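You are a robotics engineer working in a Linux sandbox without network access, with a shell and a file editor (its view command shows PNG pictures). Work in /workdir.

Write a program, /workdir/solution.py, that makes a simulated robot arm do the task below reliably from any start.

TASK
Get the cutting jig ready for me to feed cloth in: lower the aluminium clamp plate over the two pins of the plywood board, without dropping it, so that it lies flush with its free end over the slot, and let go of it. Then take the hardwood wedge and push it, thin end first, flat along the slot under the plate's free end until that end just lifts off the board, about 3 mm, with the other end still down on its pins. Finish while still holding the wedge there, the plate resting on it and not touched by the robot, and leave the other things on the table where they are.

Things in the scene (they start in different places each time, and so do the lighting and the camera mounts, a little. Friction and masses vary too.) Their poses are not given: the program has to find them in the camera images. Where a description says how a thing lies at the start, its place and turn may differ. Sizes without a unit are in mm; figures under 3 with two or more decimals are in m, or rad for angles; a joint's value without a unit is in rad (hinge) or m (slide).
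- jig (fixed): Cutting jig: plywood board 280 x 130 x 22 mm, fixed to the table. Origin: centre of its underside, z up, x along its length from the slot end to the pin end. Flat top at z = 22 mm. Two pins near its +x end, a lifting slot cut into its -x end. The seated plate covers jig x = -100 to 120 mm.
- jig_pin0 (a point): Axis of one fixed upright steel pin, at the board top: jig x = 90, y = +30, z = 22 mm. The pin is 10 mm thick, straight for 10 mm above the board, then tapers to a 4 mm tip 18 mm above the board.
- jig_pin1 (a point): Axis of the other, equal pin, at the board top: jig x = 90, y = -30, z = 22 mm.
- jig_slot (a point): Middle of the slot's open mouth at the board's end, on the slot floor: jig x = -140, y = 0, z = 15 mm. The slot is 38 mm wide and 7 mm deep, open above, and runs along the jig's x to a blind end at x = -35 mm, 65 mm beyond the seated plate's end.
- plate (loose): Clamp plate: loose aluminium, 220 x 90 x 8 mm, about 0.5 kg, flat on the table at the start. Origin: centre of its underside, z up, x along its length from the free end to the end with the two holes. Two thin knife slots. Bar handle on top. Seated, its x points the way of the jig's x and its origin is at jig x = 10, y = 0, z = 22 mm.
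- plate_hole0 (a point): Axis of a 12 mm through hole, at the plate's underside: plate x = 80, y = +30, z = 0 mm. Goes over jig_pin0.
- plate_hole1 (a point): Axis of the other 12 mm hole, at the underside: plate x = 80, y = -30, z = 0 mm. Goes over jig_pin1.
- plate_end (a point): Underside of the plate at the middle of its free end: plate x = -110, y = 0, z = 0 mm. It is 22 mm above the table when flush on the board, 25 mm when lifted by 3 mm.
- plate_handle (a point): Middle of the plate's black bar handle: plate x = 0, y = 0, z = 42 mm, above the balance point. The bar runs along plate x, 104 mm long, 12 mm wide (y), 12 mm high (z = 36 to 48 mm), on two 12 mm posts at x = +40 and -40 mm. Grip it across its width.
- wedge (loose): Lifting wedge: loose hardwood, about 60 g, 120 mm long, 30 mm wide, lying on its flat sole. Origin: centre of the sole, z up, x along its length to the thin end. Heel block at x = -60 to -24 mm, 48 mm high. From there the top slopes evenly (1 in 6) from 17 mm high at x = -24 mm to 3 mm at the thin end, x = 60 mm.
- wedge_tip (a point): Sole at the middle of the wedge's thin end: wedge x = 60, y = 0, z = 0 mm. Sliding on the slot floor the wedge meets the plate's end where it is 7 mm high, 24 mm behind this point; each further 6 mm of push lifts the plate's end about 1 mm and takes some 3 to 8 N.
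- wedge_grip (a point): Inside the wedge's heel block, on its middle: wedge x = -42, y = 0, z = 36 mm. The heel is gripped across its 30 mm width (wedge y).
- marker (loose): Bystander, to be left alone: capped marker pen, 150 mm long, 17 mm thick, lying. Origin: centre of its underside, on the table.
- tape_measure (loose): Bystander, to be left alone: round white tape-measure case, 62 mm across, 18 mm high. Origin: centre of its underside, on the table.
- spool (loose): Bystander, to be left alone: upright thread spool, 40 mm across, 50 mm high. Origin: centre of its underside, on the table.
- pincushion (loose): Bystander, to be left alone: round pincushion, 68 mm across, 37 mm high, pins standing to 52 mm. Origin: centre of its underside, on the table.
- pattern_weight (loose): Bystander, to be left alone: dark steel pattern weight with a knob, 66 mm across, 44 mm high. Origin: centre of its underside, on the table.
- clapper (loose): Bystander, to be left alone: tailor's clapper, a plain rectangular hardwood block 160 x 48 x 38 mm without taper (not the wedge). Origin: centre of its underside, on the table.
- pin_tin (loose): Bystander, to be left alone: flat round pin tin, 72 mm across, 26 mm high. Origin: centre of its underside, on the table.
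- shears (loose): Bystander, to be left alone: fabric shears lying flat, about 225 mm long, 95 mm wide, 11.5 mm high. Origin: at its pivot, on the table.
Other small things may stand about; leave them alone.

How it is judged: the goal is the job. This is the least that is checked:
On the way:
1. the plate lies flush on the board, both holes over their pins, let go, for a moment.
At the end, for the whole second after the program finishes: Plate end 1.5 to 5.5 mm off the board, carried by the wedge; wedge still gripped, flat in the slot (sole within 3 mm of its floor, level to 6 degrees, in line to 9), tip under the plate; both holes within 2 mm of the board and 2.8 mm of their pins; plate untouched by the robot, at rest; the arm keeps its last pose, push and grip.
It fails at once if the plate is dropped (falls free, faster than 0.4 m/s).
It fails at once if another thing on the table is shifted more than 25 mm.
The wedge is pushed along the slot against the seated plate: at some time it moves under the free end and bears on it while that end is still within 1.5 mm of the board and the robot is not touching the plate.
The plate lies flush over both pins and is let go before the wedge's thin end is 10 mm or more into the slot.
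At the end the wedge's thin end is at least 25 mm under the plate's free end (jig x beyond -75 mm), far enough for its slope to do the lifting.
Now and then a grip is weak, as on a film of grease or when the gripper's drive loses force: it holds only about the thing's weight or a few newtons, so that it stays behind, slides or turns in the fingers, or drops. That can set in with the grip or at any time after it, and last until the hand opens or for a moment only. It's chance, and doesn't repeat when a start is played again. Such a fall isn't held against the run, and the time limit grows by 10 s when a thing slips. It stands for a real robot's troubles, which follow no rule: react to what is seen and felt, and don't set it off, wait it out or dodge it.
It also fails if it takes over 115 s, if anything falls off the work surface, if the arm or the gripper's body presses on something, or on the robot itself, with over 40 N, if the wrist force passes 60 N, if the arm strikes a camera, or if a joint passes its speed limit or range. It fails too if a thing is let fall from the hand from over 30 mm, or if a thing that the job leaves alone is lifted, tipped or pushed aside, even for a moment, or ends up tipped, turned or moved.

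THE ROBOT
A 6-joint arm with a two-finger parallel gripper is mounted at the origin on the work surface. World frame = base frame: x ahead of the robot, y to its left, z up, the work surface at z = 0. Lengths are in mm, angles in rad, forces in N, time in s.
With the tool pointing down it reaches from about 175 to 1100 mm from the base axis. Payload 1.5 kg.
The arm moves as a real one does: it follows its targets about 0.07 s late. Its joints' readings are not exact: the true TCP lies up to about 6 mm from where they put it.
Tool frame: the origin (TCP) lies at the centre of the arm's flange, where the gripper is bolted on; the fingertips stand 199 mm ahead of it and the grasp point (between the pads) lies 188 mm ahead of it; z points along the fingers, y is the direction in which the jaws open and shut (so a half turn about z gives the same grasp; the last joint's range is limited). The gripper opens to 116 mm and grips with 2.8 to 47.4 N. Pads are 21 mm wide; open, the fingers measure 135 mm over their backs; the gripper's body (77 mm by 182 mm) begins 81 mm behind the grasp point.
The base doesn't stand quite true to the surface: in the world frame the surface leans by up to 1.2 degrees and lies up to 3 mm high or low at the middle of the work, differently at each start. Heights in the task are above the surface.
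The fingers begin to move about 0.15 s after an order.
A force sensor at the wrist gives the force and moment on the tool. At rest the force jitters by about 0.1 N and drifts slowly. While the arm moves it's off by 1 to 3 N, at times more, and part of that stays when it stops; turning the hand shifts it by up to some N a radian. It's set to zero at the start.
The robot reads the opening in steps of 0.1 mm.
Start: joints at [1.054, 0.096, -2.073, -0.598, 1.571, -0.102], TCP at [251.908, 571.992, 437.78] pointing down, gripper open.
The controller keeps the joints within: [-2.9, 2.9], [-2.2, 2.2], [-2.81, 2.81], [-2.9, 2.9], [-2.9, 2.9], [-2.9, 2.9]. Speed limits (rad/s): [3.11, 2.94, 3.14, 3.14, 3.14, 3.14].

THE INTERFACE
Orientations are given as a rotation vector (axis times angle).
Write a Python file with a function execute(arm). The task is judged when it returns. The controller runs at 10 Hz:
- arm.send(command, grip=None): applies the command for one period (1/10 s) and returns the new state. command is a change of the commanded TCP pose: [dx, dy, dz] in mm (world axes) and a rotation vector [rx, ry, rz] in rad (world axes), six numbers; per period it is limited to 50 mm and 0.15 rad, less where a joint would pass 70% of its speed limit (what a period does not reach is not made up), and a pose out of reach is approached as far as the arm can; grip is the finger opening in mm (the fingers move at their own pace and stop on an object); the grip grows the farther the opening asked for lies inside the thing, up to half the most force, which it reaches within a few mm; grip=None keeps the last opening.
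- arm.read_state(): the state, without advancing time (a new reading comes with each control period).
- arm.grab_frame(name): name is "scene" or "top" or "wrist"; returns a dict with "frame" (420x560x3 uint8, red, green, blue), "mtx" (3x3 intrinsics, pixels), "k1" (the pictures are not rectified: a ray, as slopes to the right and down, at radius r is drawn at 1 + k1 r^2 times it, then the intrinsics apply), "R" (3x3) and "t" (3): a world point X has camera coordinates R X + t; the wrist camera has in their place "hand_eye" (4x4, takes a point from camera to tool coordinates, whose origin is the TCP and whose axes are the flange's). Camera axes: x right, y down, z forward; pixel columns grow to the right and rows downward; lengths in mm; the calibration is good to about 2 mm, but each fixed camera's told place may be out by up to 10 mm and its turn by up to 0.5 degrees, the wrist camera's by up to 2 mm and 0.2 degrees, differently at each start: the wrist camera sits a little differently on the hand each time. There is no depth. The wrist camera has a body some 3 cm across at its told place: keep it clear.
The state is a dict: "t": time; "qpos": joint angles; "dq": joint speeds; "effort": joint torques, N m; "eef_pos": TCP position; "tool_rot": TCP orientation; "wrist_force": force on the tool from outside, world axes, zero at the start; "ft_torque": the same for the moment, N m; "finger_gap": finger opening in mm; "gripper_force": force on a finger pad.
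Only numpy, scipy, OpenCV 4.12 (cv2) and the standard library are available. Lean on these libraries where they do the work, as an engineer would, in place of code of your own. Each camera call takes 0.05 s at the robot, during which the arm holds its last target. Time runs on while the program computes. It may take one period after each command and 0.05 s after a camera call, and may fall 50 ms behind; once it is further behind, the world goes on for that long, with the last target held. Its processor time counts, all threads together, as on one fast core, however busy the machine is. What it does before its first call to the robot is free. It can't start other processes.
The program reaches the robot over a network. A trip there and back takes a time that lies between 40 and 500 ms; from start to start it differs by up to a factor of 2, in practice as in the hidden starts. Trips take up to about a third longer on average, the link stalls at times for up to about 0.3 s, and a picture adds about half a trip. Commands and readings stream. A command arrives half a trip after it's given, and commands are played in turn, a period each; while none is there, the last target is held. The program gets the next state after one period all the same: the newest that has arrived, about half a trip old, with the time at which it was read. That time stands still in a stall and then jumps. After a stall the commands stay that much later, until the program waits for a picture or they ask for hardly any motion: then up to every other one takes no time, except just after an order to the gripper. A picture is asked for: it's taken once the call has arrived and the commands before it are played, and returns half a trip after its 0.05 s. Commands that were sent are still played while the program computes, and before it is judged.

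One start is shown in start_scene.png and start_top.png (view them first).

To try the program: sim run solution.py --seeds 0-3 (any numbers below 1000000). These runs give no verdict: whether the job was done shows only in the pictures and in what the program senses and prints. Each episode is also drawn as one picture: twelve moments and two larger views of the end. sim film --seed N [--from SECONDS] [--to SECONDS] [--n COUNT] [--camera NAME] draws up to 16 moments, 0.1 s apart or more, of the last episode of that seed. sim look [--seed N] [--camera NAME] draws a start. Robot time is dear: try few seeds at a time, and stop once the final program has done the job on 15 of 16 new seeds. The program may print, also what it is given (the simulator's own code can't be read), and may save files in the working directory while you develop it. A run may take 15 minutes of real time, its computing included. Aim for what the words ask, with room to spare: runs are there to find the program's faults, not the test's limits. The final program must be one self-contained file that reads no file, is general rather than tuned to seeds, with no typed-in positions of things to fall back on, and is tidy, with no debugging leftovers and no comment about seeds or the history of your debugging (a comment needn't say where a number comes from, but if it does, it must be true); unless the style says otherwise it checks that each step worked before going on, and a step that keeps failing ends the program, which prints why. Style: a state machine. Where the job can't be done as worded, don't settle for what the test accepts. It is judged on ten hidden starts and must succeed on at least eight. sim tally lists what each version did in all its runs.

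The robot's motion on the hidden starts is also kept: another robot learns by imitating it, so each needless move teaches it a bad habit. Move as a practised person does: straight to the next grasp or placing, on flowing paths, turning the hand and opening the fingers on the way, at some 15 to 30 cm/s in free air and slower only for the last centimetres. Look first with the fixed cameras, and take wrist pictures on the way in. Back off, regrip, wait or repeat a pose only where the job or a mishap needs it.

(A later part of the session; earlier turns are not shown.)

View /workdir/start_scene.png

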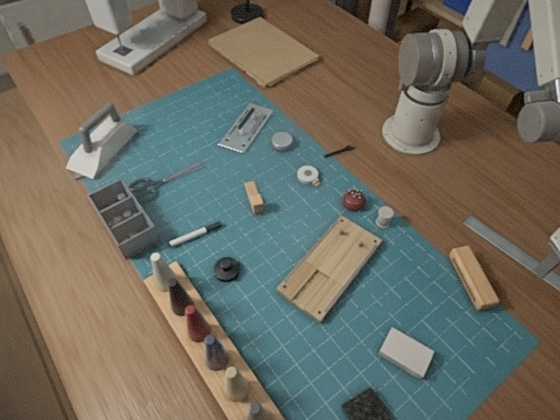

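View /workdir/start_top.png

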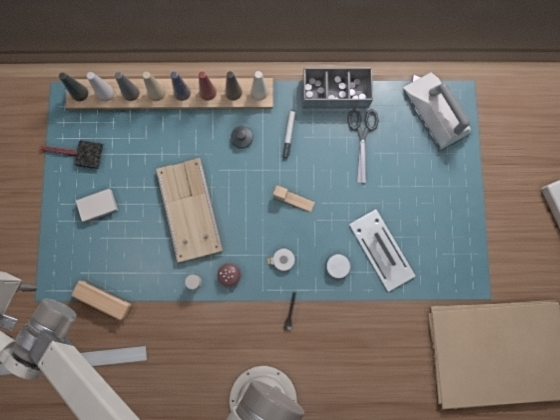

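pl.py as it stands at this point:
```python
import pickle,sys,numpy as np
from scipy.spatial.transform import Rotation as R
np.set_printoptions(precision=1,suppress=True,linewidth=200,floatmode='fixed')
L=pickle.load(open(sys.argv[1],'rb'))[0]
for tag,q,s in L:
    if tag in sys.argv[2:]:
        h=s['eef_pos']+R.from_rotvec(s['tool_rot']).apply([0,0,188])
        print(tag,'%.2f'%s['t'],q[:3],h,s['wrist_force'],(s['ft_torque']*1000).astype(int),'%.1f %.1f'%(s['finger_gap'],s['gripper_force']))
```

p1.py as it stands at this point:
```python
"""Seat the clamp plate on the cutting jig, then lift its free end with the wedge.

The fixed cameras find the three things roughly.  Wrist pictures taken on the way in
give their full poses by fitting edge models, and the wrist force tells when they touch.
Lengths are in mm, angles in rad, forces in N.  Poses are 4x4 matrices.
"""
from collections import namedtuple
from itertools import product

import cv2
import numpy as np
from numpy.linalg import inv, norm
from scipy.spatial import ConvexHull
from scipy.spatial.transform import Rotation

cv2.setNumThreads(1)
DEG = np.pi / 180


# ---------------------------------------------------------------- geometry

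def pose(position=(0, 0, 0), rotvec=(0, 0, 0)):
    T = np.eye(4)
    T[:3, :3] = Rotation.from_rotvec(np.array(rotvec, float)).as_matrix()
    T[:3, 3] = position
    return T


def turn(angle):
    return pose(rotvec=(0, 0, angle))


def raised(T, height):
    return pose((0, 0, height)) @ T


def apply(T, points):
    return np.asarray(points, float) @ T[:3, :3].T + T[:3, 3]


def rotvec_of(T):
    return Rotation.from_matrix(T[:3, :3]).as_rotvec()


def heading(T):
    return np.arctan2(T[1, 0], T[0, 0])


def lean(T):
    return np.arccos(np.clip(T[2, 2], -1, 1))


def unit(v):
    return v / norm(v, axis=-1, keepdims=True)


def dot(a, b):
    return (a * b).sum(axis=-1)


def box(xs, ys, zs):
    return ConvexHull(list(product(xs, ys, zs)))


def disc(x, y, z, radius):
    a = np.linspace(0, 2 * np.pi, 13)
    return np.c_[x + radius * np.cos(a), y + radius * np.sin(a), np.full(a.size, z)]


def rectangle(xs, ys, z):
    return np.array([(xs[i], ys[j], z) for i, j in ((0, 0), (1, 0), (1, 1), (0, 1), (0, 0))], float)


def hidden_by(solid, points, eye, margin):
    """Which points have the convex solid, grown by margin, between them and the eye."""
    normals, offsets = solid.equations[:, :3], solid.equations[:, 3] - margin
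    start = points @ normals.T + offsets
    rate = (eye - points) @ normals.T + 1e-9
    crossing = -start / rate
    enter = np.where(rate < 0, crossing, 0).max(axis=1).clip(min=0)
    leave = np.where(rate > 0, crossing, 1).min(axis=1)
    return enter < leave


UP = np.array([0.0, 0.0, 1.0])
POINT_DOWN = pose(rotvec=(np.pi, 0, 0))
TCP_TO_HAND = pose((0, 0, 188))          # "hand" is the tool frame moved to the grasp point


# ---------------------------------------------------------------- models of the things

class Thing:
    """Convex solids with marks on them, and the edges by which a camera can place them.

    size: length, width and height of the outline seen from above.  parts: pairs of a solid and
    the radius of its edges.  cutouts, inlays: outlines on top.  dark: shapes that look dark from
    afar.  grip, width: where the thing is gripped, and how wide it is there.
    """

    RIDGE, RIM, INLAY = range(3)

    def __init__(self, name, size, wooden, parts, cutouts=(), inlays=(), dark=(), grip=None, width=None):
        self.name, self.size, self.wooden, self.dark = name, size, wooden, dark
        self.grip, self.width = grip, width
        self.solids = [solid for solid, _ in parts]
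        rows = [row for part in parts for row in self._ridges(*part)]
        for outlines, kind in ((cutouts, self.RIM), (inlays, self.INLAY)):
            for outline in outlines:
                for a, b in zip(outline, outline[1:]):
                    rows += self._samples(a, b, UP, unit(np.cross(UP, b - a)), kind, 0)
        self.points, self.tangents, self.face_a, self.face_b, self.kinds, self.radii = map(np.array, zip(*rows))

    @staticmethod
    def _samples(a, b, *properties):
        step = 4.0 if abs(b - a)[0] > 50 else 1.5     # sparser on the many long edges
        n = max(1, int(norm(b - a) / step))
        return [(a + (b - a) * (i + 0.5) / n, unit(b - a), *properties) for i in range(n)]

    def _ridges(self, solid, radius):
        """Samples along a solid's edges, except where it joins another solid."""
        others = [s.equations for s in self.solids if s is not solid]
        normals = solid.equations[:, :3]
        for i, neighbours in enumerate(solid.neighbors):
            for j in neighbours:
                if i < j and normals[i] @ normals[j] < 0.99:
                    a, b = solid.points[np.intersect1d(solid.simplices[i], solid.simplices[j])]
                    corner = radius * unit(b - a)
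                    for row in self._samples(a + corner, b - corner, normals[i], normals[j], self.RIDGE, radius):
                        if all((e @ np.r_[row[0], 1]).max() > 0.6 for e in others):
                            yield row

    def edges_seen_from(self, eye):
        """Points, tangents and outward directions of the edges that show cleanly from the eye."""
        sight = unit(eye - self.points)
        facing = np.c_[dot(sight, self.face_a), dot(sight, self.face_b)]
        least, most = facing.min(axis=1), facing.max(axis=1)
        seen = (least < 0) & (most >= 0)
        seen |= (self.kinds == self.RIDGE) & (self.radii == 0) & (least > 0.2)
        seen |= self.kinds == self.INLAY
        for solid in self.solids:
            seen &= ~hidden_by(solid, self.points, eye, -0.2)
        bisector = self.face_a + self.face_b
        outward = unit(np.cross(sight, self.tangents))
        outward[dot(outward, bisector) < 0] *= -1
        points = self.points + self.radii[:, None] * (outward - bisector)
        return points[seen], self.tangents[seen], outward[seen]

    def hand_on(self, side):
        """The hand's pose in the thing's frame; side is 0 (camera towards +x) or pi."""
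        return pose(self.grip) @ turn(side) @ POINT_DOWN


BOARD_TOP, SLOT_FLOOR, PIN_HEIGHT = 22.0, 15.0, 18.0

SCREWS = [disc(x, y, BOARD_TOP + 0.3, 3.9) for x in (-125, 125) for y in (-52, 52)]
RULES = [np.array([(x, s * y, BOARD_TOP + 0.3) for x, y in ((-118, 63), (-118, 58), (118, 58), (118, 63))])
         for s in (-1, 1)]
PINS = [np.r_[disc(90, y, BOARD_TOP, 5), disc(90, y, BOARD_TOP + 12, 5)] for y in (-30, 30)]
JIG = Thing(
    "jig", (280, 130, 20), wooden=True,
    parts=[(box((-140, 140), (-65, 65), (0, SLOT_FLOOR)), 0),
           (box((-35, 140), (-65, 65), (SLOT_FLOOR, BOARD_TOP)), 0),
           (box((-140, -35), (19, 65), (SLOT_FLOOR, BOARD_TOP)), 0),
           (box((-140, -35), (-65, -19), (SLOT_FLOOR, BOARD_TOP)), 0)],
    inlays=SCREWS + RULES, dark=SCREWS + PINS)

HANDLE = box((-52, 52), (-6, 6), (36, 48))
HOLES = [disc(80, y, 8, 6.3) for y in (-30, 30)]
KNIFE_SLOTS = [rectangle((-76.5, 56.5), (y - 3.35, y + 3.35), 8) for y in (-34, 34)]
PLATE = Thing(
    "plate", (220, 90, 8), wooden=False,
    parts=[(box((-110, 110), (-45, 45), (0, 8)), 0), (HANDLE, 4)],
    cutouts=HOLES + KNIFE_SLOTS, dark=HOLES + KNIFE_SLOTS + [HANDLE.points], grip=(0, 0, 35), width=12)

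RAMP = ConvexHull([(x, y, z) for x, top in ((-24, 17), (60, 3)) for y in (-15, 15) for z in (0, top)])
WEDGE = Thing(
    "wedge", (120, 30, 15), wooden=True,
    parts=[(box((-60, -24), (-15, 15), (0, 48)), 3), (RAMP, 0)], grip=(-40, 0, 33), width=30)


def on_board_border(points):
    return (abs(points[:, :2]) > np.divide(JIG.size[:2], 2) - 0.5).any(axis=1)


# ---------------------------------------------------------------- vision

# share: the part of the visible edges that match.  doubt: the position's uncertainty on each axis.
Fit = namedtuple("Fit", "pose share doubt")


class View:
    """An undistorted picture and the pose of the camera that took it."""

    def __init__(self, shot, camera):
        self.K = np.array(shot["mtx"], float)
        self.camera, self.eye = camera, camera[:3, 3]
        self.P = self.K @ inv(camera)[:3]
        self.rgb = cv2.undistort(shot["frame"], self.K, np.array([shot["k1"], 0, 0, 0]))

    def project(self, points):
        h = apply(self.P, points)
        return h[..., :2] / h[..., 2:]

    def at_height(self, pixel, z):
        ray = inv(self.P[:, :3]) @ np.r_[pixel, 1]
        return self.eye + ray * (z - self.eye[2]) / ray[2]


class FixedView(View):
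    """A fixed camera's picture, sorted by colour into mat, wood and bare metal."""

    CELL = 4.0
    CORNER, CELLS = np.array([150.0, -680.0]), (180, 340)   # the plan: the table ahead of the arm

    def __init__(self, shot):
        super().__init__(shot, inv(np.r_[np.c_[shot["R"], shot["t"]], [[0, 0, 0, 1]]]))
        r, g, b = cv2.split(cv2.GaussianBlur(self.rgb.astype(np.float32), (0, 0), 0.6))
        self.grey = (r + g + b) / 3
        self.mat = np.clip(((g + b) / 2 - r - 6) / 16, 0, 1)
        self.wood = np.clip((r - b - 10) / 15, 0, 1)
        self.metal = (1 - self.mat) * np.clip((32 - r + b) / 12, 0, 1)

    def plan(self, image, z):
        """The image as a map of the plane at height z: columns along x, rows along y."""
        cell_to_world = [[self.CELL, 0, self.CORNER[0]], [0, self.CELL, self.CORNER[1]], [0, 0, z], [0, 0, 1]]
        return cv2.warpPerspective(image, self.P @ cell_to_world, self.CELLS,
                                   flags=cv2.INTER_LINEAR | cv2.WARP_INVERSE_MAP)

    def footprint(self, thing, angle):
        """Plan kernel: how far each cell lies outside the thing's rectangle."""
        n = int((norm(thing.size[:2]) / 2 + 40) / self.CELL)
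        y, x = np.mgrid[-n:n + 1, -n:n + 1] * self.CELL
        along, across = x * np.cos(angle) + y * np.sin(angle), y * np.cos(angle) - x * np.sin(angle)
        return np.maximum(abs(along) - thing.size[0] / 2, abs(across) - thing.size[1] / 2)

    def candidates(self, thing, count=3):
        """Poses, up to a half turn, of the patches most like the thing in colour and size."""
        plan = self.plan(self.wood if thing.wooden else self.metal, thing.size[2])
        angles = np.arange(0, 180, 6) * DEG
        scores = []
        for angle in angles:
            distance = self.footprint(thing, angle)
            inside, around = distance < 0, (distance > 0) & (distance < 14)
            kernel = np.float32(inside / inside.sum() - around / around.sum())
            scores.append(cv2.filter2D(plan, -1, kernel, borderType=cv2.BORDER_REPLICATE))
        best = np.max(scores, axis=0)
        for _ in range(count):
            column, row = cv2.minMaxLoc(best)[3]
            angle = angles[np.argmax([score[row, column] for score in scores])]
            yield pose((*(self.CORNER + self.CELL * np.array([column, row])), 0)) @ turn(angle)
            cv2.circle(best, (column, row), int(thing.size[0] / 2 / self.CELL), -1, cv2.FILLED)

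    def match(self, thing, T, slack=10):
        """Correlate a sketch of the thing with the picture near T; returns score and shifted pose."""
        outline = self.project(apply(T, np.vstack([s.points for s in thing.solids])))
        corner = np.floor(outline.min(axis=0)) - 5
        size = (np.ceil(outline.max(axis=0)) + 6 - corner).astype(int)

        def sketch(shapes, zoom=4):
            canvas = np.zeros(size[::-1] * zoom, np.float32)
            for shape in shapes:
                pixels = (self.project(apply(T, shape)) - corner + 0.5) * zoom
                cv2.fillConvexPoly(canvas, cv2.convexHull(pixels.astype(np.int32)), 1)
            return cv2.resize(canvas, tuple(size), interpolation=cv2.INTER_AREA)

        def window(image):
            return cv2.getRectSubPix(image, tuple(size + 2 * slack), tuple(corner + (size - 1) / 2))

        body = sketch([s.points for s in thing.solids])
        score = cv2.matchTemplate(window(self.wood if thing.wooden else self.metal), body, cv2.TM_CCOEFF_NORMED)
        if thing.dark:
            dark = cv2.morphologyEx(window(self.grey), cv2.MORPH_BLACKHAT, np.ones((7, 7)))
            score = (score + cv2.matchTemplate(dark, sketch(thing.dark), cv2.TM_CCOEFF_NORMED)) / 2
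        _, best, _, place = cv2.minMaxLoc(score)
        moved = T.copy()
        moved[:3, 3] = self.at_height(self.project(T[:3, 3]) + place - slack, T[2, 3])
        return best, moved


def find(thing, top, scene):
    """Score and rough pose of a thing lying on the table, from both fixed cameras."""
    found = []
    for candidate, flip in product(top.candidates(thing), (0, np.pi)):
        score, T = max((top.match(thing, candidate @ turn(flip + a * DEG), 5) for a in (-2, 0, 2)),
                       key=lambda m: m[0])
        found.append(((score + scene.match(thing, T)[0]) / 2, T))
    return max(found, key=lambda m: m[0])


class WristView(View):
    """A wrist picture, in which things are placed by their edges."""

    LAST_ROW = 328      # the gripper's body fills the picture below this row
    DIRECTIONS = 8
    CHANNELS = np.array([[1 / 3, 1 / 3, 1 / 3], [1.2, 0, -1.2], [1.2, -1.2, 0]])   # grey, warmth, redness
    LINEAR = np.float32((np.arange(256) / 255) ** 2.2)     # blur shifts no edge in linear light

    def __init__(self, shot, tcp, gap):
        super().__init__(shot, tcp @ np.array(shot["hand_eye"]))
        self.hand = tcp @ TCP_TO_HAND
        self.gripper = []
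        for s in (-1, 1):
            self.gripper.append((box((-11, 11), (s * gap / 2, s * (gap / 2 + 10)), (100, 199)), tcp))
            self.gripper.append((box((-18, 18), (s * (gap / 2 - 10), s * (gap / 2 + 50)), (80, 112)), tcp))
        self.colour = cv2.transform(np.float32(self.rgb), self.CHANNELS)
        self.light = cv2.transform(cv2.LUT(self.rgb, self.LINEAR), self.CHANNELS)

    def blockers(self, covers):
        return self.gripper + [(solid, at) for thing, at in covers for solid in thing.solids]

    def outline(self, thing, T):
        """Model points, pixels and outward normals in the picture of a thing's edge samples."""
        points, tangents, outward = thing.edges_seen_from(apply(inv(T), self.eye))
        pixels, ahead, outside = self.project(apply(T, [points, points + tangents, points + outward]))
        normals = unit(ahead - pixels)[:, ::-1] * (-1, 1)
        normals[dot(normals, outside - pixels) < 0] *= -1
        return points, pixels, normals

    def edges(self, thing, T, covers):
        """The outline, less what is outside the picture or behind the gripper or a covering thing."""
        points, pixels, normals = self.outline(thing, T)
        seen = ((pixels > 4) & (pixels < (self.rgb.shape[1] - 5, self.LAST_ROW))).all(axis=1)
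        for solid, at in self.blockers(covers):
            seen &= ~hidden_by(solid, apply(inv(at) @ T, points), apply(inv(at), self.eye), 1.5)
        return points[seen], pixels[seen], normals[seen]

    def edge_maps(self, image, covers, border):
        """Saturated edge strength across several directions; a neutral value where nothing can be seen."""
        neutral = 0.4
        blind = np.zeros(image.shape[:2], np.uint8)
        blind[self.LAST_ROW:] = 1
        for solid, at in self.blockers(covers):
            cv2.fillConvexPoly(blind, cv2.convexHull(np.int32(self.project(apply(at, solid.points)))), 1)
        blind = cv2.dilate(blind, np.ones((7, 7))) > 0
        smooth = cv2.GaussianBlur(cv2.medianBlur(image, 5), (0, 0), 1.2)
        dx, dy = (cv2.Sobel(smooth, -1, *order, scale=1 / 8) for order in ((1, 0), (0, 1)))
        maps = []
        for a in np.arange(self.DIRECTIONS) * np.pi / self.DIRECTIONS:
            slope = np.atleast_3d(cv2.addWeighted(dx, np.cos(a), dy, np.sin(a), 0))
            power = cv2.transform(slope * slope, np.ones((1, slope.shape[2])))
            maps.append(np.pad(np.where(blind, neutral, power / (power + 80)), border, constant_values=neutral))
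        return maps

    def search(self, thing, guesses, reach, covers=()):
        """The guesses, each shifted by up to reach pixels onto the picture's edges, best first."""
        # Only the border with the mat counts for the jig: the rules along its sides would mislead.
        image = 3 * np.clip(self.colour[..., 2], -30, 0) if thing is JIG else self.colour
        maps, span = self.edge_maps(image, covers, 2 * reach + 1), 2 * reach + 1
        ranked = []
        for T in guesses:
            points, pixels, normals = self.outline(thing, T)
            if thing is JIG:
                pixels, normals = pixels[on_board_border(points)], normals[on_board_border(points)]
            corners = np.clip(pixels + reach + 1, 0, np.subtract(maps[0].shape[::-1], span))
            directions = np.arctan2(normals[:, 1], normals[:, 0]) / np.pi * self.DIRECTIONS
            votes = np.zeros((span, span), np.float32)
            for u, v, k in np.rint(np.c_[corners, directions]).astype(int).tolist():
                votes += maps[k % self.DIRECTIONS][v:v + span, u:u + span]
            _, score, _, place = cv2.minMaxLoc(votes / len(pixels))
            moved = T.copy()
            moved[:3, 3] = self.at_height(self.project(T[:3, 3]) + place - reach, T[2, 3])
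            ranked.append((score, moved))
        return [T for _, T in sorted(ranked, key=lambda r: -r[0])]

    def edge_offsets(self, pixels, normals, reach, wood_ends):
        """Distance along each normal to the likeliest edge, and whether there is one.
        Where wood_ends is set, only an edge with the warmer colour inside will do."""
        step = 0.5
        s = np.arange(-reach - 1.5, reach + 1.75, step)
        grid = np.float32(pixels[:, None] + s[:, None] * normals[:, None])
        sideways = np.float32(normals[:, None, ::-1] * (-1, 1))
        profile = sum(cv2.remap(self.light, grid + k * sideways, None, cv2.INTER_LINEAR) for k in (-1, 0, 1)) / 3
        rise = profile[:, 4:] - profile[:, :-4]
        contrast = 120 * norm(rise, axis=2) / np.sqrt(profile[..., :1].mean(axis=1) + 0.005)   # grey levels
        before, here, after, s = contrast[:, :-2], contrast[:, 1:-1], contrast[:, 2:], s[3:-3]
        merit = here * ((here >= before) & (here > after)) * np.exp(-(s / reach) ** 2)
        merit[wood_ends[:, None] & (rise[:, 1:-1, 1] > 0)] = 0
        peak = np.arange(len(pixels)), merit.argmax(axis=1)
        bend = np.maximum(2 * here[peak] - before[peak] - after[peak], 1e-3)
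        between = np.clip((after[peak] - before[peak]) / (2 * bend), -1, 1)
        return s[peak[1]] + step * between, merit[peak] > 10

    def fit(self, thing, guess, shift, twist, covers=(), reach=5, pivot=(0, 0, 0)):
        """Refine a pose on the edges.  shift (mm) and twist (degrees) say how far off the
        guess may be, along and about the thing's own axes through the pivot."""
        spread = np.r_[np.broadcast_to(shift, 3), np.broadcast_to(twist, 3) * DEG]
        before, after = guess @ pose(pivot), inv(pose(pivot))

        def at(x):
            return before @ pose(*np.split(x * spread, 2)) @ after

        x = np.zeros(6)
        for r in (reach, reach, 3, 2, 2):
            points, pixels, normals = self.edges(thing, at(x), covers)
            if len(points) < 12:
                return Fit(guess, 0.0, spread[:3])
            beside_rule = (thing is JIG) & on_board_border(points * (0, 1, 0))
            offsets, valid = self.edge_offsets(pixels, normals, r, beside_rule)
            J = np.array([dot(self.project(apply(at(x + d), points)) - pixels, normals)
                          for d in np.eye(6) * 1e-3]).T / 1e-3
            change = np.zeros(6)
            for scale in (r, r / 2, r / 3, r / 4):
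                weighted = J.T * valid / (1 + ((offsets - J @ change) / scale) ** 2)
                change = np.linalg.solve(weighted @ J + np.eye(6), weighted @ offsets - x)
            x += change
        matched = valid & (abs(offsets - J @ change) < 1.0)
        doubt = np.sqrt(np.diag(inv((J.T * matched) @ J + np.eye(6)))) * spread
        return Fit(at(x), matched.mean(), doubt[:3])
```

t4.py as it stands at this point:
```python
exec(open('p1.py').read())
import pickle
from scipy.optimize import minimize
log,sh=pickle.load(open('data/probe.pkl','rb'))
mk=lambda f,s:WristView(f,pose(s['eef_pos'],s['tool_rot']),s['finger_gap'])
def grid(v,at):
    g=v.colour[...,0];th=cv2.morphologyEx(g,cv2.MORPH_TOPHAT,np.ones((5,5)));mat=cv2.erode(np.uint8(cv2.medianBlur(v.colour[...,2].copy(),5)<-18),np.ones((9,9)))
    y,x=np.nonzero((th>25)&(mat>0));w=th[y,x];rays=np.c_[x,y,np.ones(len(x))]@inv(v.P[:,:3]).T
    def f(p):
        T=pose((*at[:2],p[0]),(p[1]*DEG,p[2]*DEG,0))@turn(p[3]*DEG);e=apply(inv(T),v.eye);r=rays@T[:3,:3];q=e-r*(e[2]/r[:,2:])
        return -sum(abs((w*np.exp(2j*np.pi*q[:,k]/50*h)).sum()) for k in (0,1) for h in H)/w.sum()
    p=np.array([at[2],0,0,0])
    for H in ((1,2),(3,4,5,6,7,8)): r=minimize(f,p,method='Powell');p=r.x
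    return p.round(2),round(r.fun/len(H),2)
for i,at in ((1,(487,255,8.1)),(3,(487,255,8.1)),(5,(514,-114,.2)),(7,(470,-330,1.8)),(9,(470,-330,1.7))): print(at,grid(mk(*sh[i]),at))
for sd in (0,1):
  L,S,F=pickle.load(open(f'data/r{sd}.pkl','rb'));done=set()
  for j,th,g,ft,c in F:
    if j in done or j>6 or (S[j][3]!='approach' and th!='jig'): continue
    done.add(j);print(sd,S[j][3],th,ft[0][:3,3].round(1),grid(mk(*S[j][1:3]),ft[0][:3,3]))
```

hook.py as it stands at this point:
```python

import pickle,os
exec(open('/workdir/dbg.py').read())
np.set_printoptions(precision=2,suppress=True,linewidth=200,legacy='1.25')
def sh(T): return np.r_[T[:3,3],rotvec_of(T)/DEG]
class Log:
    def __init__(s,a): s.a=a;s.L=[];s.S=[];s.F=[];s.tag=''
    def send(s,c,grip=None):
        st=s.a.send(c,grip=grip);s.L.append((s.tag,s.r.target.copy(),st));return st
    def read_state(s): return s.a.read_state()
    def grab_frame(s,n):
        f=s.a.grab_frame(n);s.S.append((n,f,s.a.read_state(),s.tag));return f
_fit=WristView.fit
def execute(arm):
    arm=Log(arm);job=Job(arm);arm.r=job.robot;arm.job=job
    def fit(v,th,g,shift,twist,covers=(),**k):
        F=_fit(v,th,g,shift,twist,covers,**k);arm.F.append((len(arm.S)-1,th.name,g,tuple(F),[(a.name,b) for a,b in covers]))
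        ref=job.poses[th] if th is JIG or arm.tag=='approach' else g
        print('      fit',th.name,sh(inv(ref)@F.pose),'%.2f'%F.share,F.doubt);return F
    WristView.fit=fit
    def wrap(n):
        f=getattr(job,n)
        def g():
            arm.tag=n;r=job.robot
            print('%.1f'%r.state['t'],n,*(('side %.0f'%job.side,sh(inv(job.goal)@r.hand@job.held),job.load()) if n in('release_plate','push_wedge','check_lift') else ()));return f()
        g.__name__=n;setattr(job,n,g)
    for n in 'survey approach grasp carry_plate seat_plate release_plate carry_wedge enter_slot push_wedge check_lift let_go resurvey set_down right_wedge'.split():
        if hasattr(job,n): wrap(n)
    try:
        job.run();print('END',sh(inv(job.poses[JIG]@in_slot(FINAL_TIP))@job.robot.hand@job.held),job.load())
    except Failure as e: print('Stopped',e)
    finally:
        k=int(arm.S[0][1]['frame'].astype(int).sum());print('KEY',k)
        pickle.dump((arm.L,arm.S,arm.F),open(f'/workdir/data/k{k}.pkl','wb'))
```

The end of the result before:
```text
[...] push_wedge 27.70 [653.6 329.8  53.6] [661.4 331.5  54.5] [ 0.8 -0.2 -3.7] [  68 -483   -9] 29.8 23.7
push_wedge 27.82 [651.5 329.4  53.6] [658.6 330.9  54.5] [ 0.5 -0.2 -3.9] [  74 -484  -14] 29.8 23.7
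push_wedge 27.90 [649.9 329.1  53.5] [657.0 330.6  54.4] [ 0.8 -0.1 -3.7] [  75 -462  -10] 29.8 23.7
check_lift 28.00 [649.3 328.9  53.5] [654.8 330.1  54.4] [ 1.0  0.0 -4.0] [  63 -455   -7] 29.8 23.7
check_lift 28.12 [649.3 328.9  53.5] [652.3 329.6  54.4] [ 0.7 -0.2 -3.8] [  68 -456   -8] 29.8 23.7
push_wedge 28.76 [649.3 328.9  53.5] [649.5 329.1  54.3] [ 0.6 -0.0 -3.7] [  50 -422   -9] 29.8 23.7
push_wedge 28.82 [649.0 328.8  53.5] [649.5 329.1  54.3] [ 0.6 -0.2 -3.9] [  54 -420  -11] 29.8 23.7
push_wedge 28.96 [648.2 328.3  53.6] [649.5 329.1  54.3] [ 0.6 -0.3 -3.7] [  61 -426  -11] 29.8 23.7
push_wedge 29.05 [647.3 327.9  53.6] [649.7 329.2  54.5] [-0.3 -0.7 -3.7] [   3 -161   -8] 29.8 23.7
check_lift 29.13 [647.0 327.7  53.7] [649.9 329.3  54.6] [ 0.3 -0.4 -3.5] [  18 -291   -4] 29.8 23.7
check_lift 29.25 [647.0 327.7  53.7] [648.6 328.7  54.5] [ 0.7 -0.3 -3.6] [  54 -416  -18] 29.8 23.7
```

```bash
cd /workdir; python3 - <<'E'
s=open('p1.py').read()
s=s.replace("from scipy.spatial import","from scipy.optimize import least_squares\nfrom scipy.spatial import",1)
s=s.replace("    DIRECTIONS = 8\n","    DIRECTIONS = 8\n    GRID_PITCH, GRID_HEIGHT = 50.0, 0.5     # of the lines printed on the cutting mat\n")
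s=s.rstrip('\n')+'''

    def table(self, guess):
        """A frame lying on the table, from the size and slant of the mat's grid; None if it is unclear."""
        lines = cv2.morphologyEx(self.colour[..., 0], cv2.MORPH_TOPHAT, np.ones((5, 5))) > 25
        mat = cv2.erode(np.uint8(cv2.medianBlur(self.colour[..., 2], 5) < -15), np.ones((9, 9))) > 0
        rows, columns = np.nonzero((lines & mat)[:self.LAST_ROW])
        if len(rows) < 600:
            return None
        rays = np.c_[columns, rows, np.ones(len(rows))][::1 + len(rows) // 1500] @ inv(self.P[:, :3]).T

        def on_grid(T):
            eye, local = apply(inv(T), self.eye), rays @ T[:3, :3]
            return (eye - local * eye[2] / local[:, 2:])[:, :2] / self.GRID_PITCH

        def phases(T):
            return np.exp(2j * np.pi * on_grid(T)).mean(axis=0)

        def misses(x):
            off = (on_grid(start @ pose(x[:3], x[3:] * DEG)) + 0.5) % 1 - 0.5
            return self.GRID_PITCH * np.where(abs(off[:, 0]) < abs(off[:, 1]), off[:, 0], off[:, 1])

        below = guess @ pose((*apply(inv(guess), self.eye)[:2], 0))
        start = max((below @ turn(a * DEG) for a in range(0, 90, 2)), key=lambda T: abs(phases(T)).sum())
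        start = start @ pose((*np.angle(phases(start)) / (2 * np.pi) * self.GRID_PITCH, 0))
        x = least_squares(misses, np.zeros(6), loss="soft_l1", f_scale=0.5, max_nfev=20).x
        if np.mean(abs(misses(x)) < 1.2) < 0.75 or abs(x[2]) > 12 or norm(x[3:5]) > 3:
            return None
        return start @ pose(x[:3] - self.GRID_HEIGHT * UP, x[3:] * DEG)


'''
open('p1.py','w').write(s)
E
cat > t4.py <<'E'
exec(open('p1.py').read())
import pickle,time,sys
np.set_printoptions(precision=2,suppress=True,linewidth=200,legacy='1.25')
mk=lambda f,s:WristView(f,pose(s['eef_pos'],s['tool_rot']),s['finger_gap'])
for sd in sys.argv[1:]:
  L,S,F=pickle.load(open(f'data/r{sd}.pkl','rb'));done=set()
  for j,th,g,ft,c in F:
    tag=S[j][3]
    if (tag,th) in done or (tag,th) in (('carry_plate','plate'),('carry_wedge','wedge')): continue
    done.add((tag,th));v=mk(*S[j][1:3]);t=time.time();T=v.table(np.eye(4));t=time.time()-t
    if T is None: print(sd,tag,None);continue
    print(sd,tag,th,'h %.2f'%apply(inv(T)@ft[0],(-130 if th=='jig' else 0,0,0))[2],'tilt',(inv(ft[0])@T)[:2,2]/DEG,'table n',T[:2,2]/DEG,round(t,3))
E
OPENBLAS_NUM_THREADS=1 python3 t4.py 0 1 2 3; python3 pl.py data/r0.pkl enter_slot push_wedge check_lift | tail -n 27;python3 pl.py data/r1.pkl enter_slot push_wedge check_lift | tail -n 32
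```

```text
0 approach plate h -0.23 tilt [-0.25 -0.13] table n [-0.33 -0.38] 0.023
0 carry_plate jig h -0.34 tilt [0.04 0.27] table n [-0.61 -0.98] 0.021
0 release_plate plate h 22.27 tilt [0.22 0.2 ] table n [-0.55 -0.96] 0.022
0 approach wedge h 1.45 tilt [ 0.04 -0.05] table n [-0.46 -0.53] 0.015
0 carry_wedge jig h 1.91 tilt [-0.08  0.21] table n [-0.46 -0.9 ] 0.02
0 check_lift wedge h 15.25 tilt [0.39 0.28] table n [-0.51 -0.9 ] 0.019
0 check_lift jig h 0.07 tilt [0.04 0.2 ] table n [-0.51 -0.9 ] 0.019
1 approach plate h 0.37 tilt [-0.11 -0.18] table n [0.69 0.41] 0.021
1 carry_plate jig h -0.63 tilt [0.21 0.18] table n [ 0.35 -0.07] 0.024
1 release_plate plate h 21.82 tilt [0.12 0.25] table n [ 0.44 -0.03] 0.025
1 approach wedge h -0.06 tilt [ 0.08 -0.03] table n [0.72 0.2 ] 0.017
1 carry_wedge jig h 1.55 tilt [0.07 0.18] table n [ 0.53 -0.03] 0.016
1 check_lift wedge h 13.72 tilt [1.02 0.45] table n [ 0.51 -0.04] 0.015
1 check_lift jig h -2.86 tilt [0.12 0.16] table n [ 0.51 -0.04] 0.015
2 approach plate h -0.63 tilt [-0.59 -0.22] table n [-0.72 -0.36] 0.015
2 carry_plate jig h -0.23 tilt [-0.12  0.16] table n [-0.92 -0.91] 0.016
2 release_plate plate h 22.28 tilt [ 0.13 -0.1 ] table n [-0.66 -0.82] 0.016
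2 approach wedge h 0.75 tilt [ 0.46 -0.42] table n [-0.38 -0.74] 0.016
2 carry_wedge jig h 2.53 tilt [-0.26  0.1 ] table n [-0.74 -0.83] 0.018
2 check_lift wedge h 15.26 tilt [0.72 0.28] table n [-0.74 -0.85] 0.019
2 check_lift jig h -0.98 tilt [-0.23  0.15] table n [-0.74 -0.85] 0.017
3 approach plate h -0.66 tilt [-0.39  0.09] table n [-1.6  -0.01] 0.016
3 carry_plate jig h -0.12 tilt [-0.19  0.68] table n [-1.7  -0.45] 0.019
3 release_plate plate h 21.48 tilt [-0.4  -0.05] table n [-1.71 -0.47] 0.017
3 approach wedge h -0.10 tilt [-0.04 -0.72] table n [-1.64 -0.31] 0.014
3 carry_wedge jig h 1.58 tilt [-0.24  0.59] table n [-1.62 -0.38] 0.016
3 check_lift wedge h 18.48 tilt [0.32 0.6 ] table n [-1.68 -0.39] 0.017
3 check_lift jig h 2.25 tilt [-0.11  0.65] table n [-1.68 -0.39] 0.017
enter_slot 23.32 [697.7 264.5  56.8] [698.8 264.9  59.7] [ 1.9 -1.5 -0.5] [-76 -73 -22] 29.8 23.7
enter_slot 23.43 [697.8 264.5  56.3] [698.8 264.9  59.1] [ 2.0 -1.6 -0.4] [-85 -70 -23] 29.8 23.7
enter_slot 23.52 [697.8 264.5  55.8] [698.8 264.9  58.6] [ 1.9 -1.5 -0.5] [-85 -74 -19] 29.8 23.7
enter_slot 23.63 [697.8 264.5  55.3] [698.9 264.9  58.3] [ 1.3 -2.2  2.8] [-223  320    7] 29.8 23.7
enter_slot 23.71 [697.8 264.5  54.8] [699.0 264.9  58.1] [ 0.6 -2.5  4.6] [-305  570   21] 29.8 23.7
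push_wedge 23.81 [697.7 264.5  58.1] [699.2 264.9  57.8] [ 1.9 -2.9  4.9] [-389  324   58] 29.8 23.7
push_wedge 23.93 [696.8 264.4  58.1] [699.4 265.0  57.3] [ 3.3 -3.0  5.5] [-420   85   74] 29.8 23.7
push_wedge 24.00 [694.0 264.3  58.1] [699.5 265.0  57.2] [ 3.8 -3.0  5.5] [-423 -109   66] 29.8 23.7
push_wedge 24.06 [690.2 264.1  58.1] [699.5 265.0  57.2] [ 3.5 -3.1  5.4] [-439  -22   74] 29.8 23.7
push_wedge 24.06 [686.4 263.9  58.0] [699.5 265.0  57.2] [ 3.5 -3.1  5.4] [-439  -22   74] 29.8 23.7
push_wedge 24.31 [682.6 263.7  58.0] [696.8 264.3  56.3] [ 5.1 -1.5  6.9] [ -28 -276  -38] 29.8 23.7
push_wedge 24.40 [678.9 263.5  57.9] [693.9 263.5  56.4] [ 4.8 -1.4  7.1] [ -26 -277  -42] 29.8 23.7
push_wedge 24.52 [675.1 263.3  57.9] [691.3 262.7  56.5] [ 4.8 -1.5  6.8] [  -7 -308  -39] 29.8 23.7
push_wedge 24.62 [671.3 263.1  57.9] [687.9 261.8  56.5] [ 5.5 -1.2  7.7] [  -8 -363  -42] 29.8 23.7
push_wedge 24.73 [667.5 262.9  57.8] [684.1 260.7  56.7] [ 4.7 -1.3  7.6] [   1 -390  -35] 29.8 23.7
push_wedge 24.83 [664.2 262.7  57.8] [680.7 259.8  56.8] [ 5.4 -0.9  7.6] [   7 -431  -47] 29.8 23.7
push_wedge 24.93 [661.7 262.6  57.8] [677.4 258.9  56.9] [ 5.3 -0.9  7.9] [   3 -456  -41] 29.8 23.7
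push_wedge 25.03 [659.6 262.5  57.7] [673.9 258.3  57.0] [ 5.7 -1.6  7.9] [ -85 -506  -26] 29.8 23.7
push_wedge 25.13 [657.5 262.4  57.7] [670.4 258.2  57.1] [ 5.6 -1.7  8.4] [ -87 -544  -24] 29.8 23.7
push_wedge 25.23 [655.5 262.3  57.7] [667.9 258.1  57.4] [ 7.5 -2.0  7.0] [  -83 -1133   -30] 29.8 23.7
push_wedge 25.32 [653.4 262.2  57.7] [666.2 258.1  57.4] [ 7.3 -1.6  7.4] [  -69 -1185   -29] 29.8 23.7
push_wedge 25.43 [651.3 262.1  57.7] [664.0 258.0  57.5] [ 7.5 -1.4  7.1] [  -85 -1214   -32] 29.8 23.7
push_wedge 25.51 [649.2 262.0  57.6] [662.5 257.9  57.5] [ 7.7 -1.8  7.3] [  -89 -1224   -38] 29.8 23.7
push_wedge 25.63 [647.2 261.9  57.6] [660.0 257.8  57.5] [ 7.5 -1.7  7.4] [  -91 -1247   -28] 29.8 23.7
push_wedge 25.73 [645.6 261.8  57.6] [658.0 257.7  57.6] [ 7.2 -1.5  7.8] [  -86 -1268   -41] 29.8 23.7
check_lift 25.82 [645.1 261.7  57.6] [656.3 257.7  57.6] [ 7.3 -1.6  7.5] [  -90 -1286   -35] 29.8 23.7
check_lift 25.92 [645.1 261.7  57.6] [654.3 257.6  57.7] [ 7.6 -1.5  7.5] [  -94 -1305   -33] 29.8 23.7
enter_slot 28.53 [793.3 189.4  42.4] [794.4 189.7  45.1] [-1.2 -0.4 -0.2] [-21 -42   1] 30.0 23.5
enter_slot 28.62 [793.3 189.4  42.0] [793.8 189.6  44.2] [-1.3 -0.4 -0.8] [-22 -32  -5] 30.0 23.5
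enter_slot 28.74 [793.3 189.4  41.9] [793.6 189.6  43.5] [-1.2 -0.1  0.1] [-37 -14  -9] 30.0 23.5
enter_slot 28.83 [793.3 189.4  41.9] [793.8 189.6  43.1] [-1.1 -0.3  1.4] [-100   84    0] 30.0 23.5
enter_slot 28.94 [793.3 189.4  41.9] [793.9 189.6  42.9] [-0.9 -0.4  2.2] [-129  110   24] 30.0 23.5
push_wedge 29.01 [793.4 189.4  43.0] [793.9 189.6  42.9] [-1.0 -0.2  2.3] [-127  116   19] 30.0 23.5
push_wedge 29.14 [792.4 189.1  43.0] [793.9 189.6  42.9] [-1.0 -0.4  2.1] [-129  112    9] 30.0 23.5
push_wedge 29.23 [789.5 188.3  43.1] [793.9 189.6  42.9] [-1.2 -0.2  2.2] [-134  115   13] 30.0 23.5
push_wedge 29.33 [785.7 187.2  43.1] [793.4 189.5  42.5] [ 0.4 -0.1  4.1] [-47 -92   4] 30.0 23.5
push_wedge 29.43 [781.8 186.1  43.1] [791.0 189.2  41.2] [1.6 0.6 5.8] [ -39 -146    7] 29.8 23.7
push_wedge 29.54 [778.0 185.0  43.2] [786.8 188.5  41.4] [1.5 0.5 6.2] [ -27 -163    8] 29.8 23.7
push_wedge 29.64 [774.1 183.9  43.2] [782.8 187.9  41.7] [1.7 0.5 6.4] [ -25 -196    2] 29.8 23.7
push_wedge 29.72 [770.3 182.8  43.3] [779.9 187.5  41.9] [1.7 0.6 7.0] [ -22 -217    7] 29.8 23.7
push_wedge 29.84 [766.4 181.7  43.3] [775.3 186.7  42.3] [2.0 0.3 7.5] [  -5 -274    6] 29.8 23.7
push_wedge 29.93 [762.8 180.7  43.3] [772.0 186.3  42.7] [3.0 0.7 7.2] [  45 -632    4] 29.8 23.7
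push_wedge 30.02 [759.8 179.8  43.4] [769.0 185.8  43.0] [3.5 0.8 6.9] [ 114 -809    0] 29.8 23.7
push_wedge 30.14 [757.5 179.2  43.4] [764.9 185.1  43.3] [3.7 0.8 7.2] [  48 -927   27] 29.8 23.7
push_wedge 30.24 [755.4 178.6  43.4] [761.8 184.6  43.5] [ 4.8 -0.9  6.7] [ -401 -1217   242] 29.8 23.7
push_wedge 30.33 [753.3 178.0  43.4] [759.7 184.2  43.7] [ 5.8 -3.1  6.3] [ -800 -1491   388] 29.8 23.7
push_wedge 30.44 [751.2 177.4  43.5] [757.6 183.7  43.9] [ 7.1 -4.2  6.2] [-1076 -1680   432] 29.8 23.7
push_wedge 30.54 [749.0 176.8  43.5] [755.7 183.0  44.0] [ 5.9 -2.6  6.8] [ -660 -1482   345] 29.8 23.7
push_wedge 30.63 [746.9 176.2  43.5] [753.8 182.5  44.1] [ 6.1 -2.8  7.2] [ -664 -1491   351] 29.8 23.7
push_wedge 30.70 [744.8 175.6  43.5] [752.4 182.1  44.2] [ 5.8 -2.3  7.0] [ -656 -1509   348] 29.8 23.7
push_wedge 30.79 [743.2 175.1  43.6] [750.6 181.6  44.4] [ 5.6 -2.6  7.8] [ -624 -1514   338] 29.8 23.7
check_lift 30.94 [742.7 175.0  43.6] [747.6 180.8  44.5] [ 5.9 -2.3  7.3] [ -582 -1531   321] 29.8 23.7
check_lift 31.03 [742.7 175.0  43.6] [746.0 180.3  44.6] [ 5.7 -2.2  7.7] [ -577 -1542   315] 29.8 23.7
push_wedge 31.50 [742.7 175.0  43.6] [745.0 180.1  44.7] [ 5.8 -2.2  7.7] [ -560 -1571   319] 29.8 23.7
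push_wedge 31.65 [742.4 174.9  43.6] [745.0 180.0  44.7] [ 5.8 -2.0  7.7] [ -556 -1579   308] 29.8 23.7
push_wedge 31.75 [741.6 174.5  43.7] [745.0 180.0  44.7] [ 4.6 -2.3  7.8] [ -599 -1277   297] 29.8 23.7
push_wedge 31.85 [740.8 174.1  43.8] [744.9 180.0  44.8] [ 4.3 -1.3  8.8] [ -439 -1187   109] 29.8 23.7
check_lift 31.93 [740.6 174.0  43.8] [744.3 179.9  45.0] [ 4.8 -0.6  8.8] [ -259 -1316    52] 29.8 23.7
check_lift 32.03 [740.6 174.0  43.8] [743.4 179.7  45.2] [ 4.8  0.1 10.5] [  -93 -1334    31] 29.8 23.7
```

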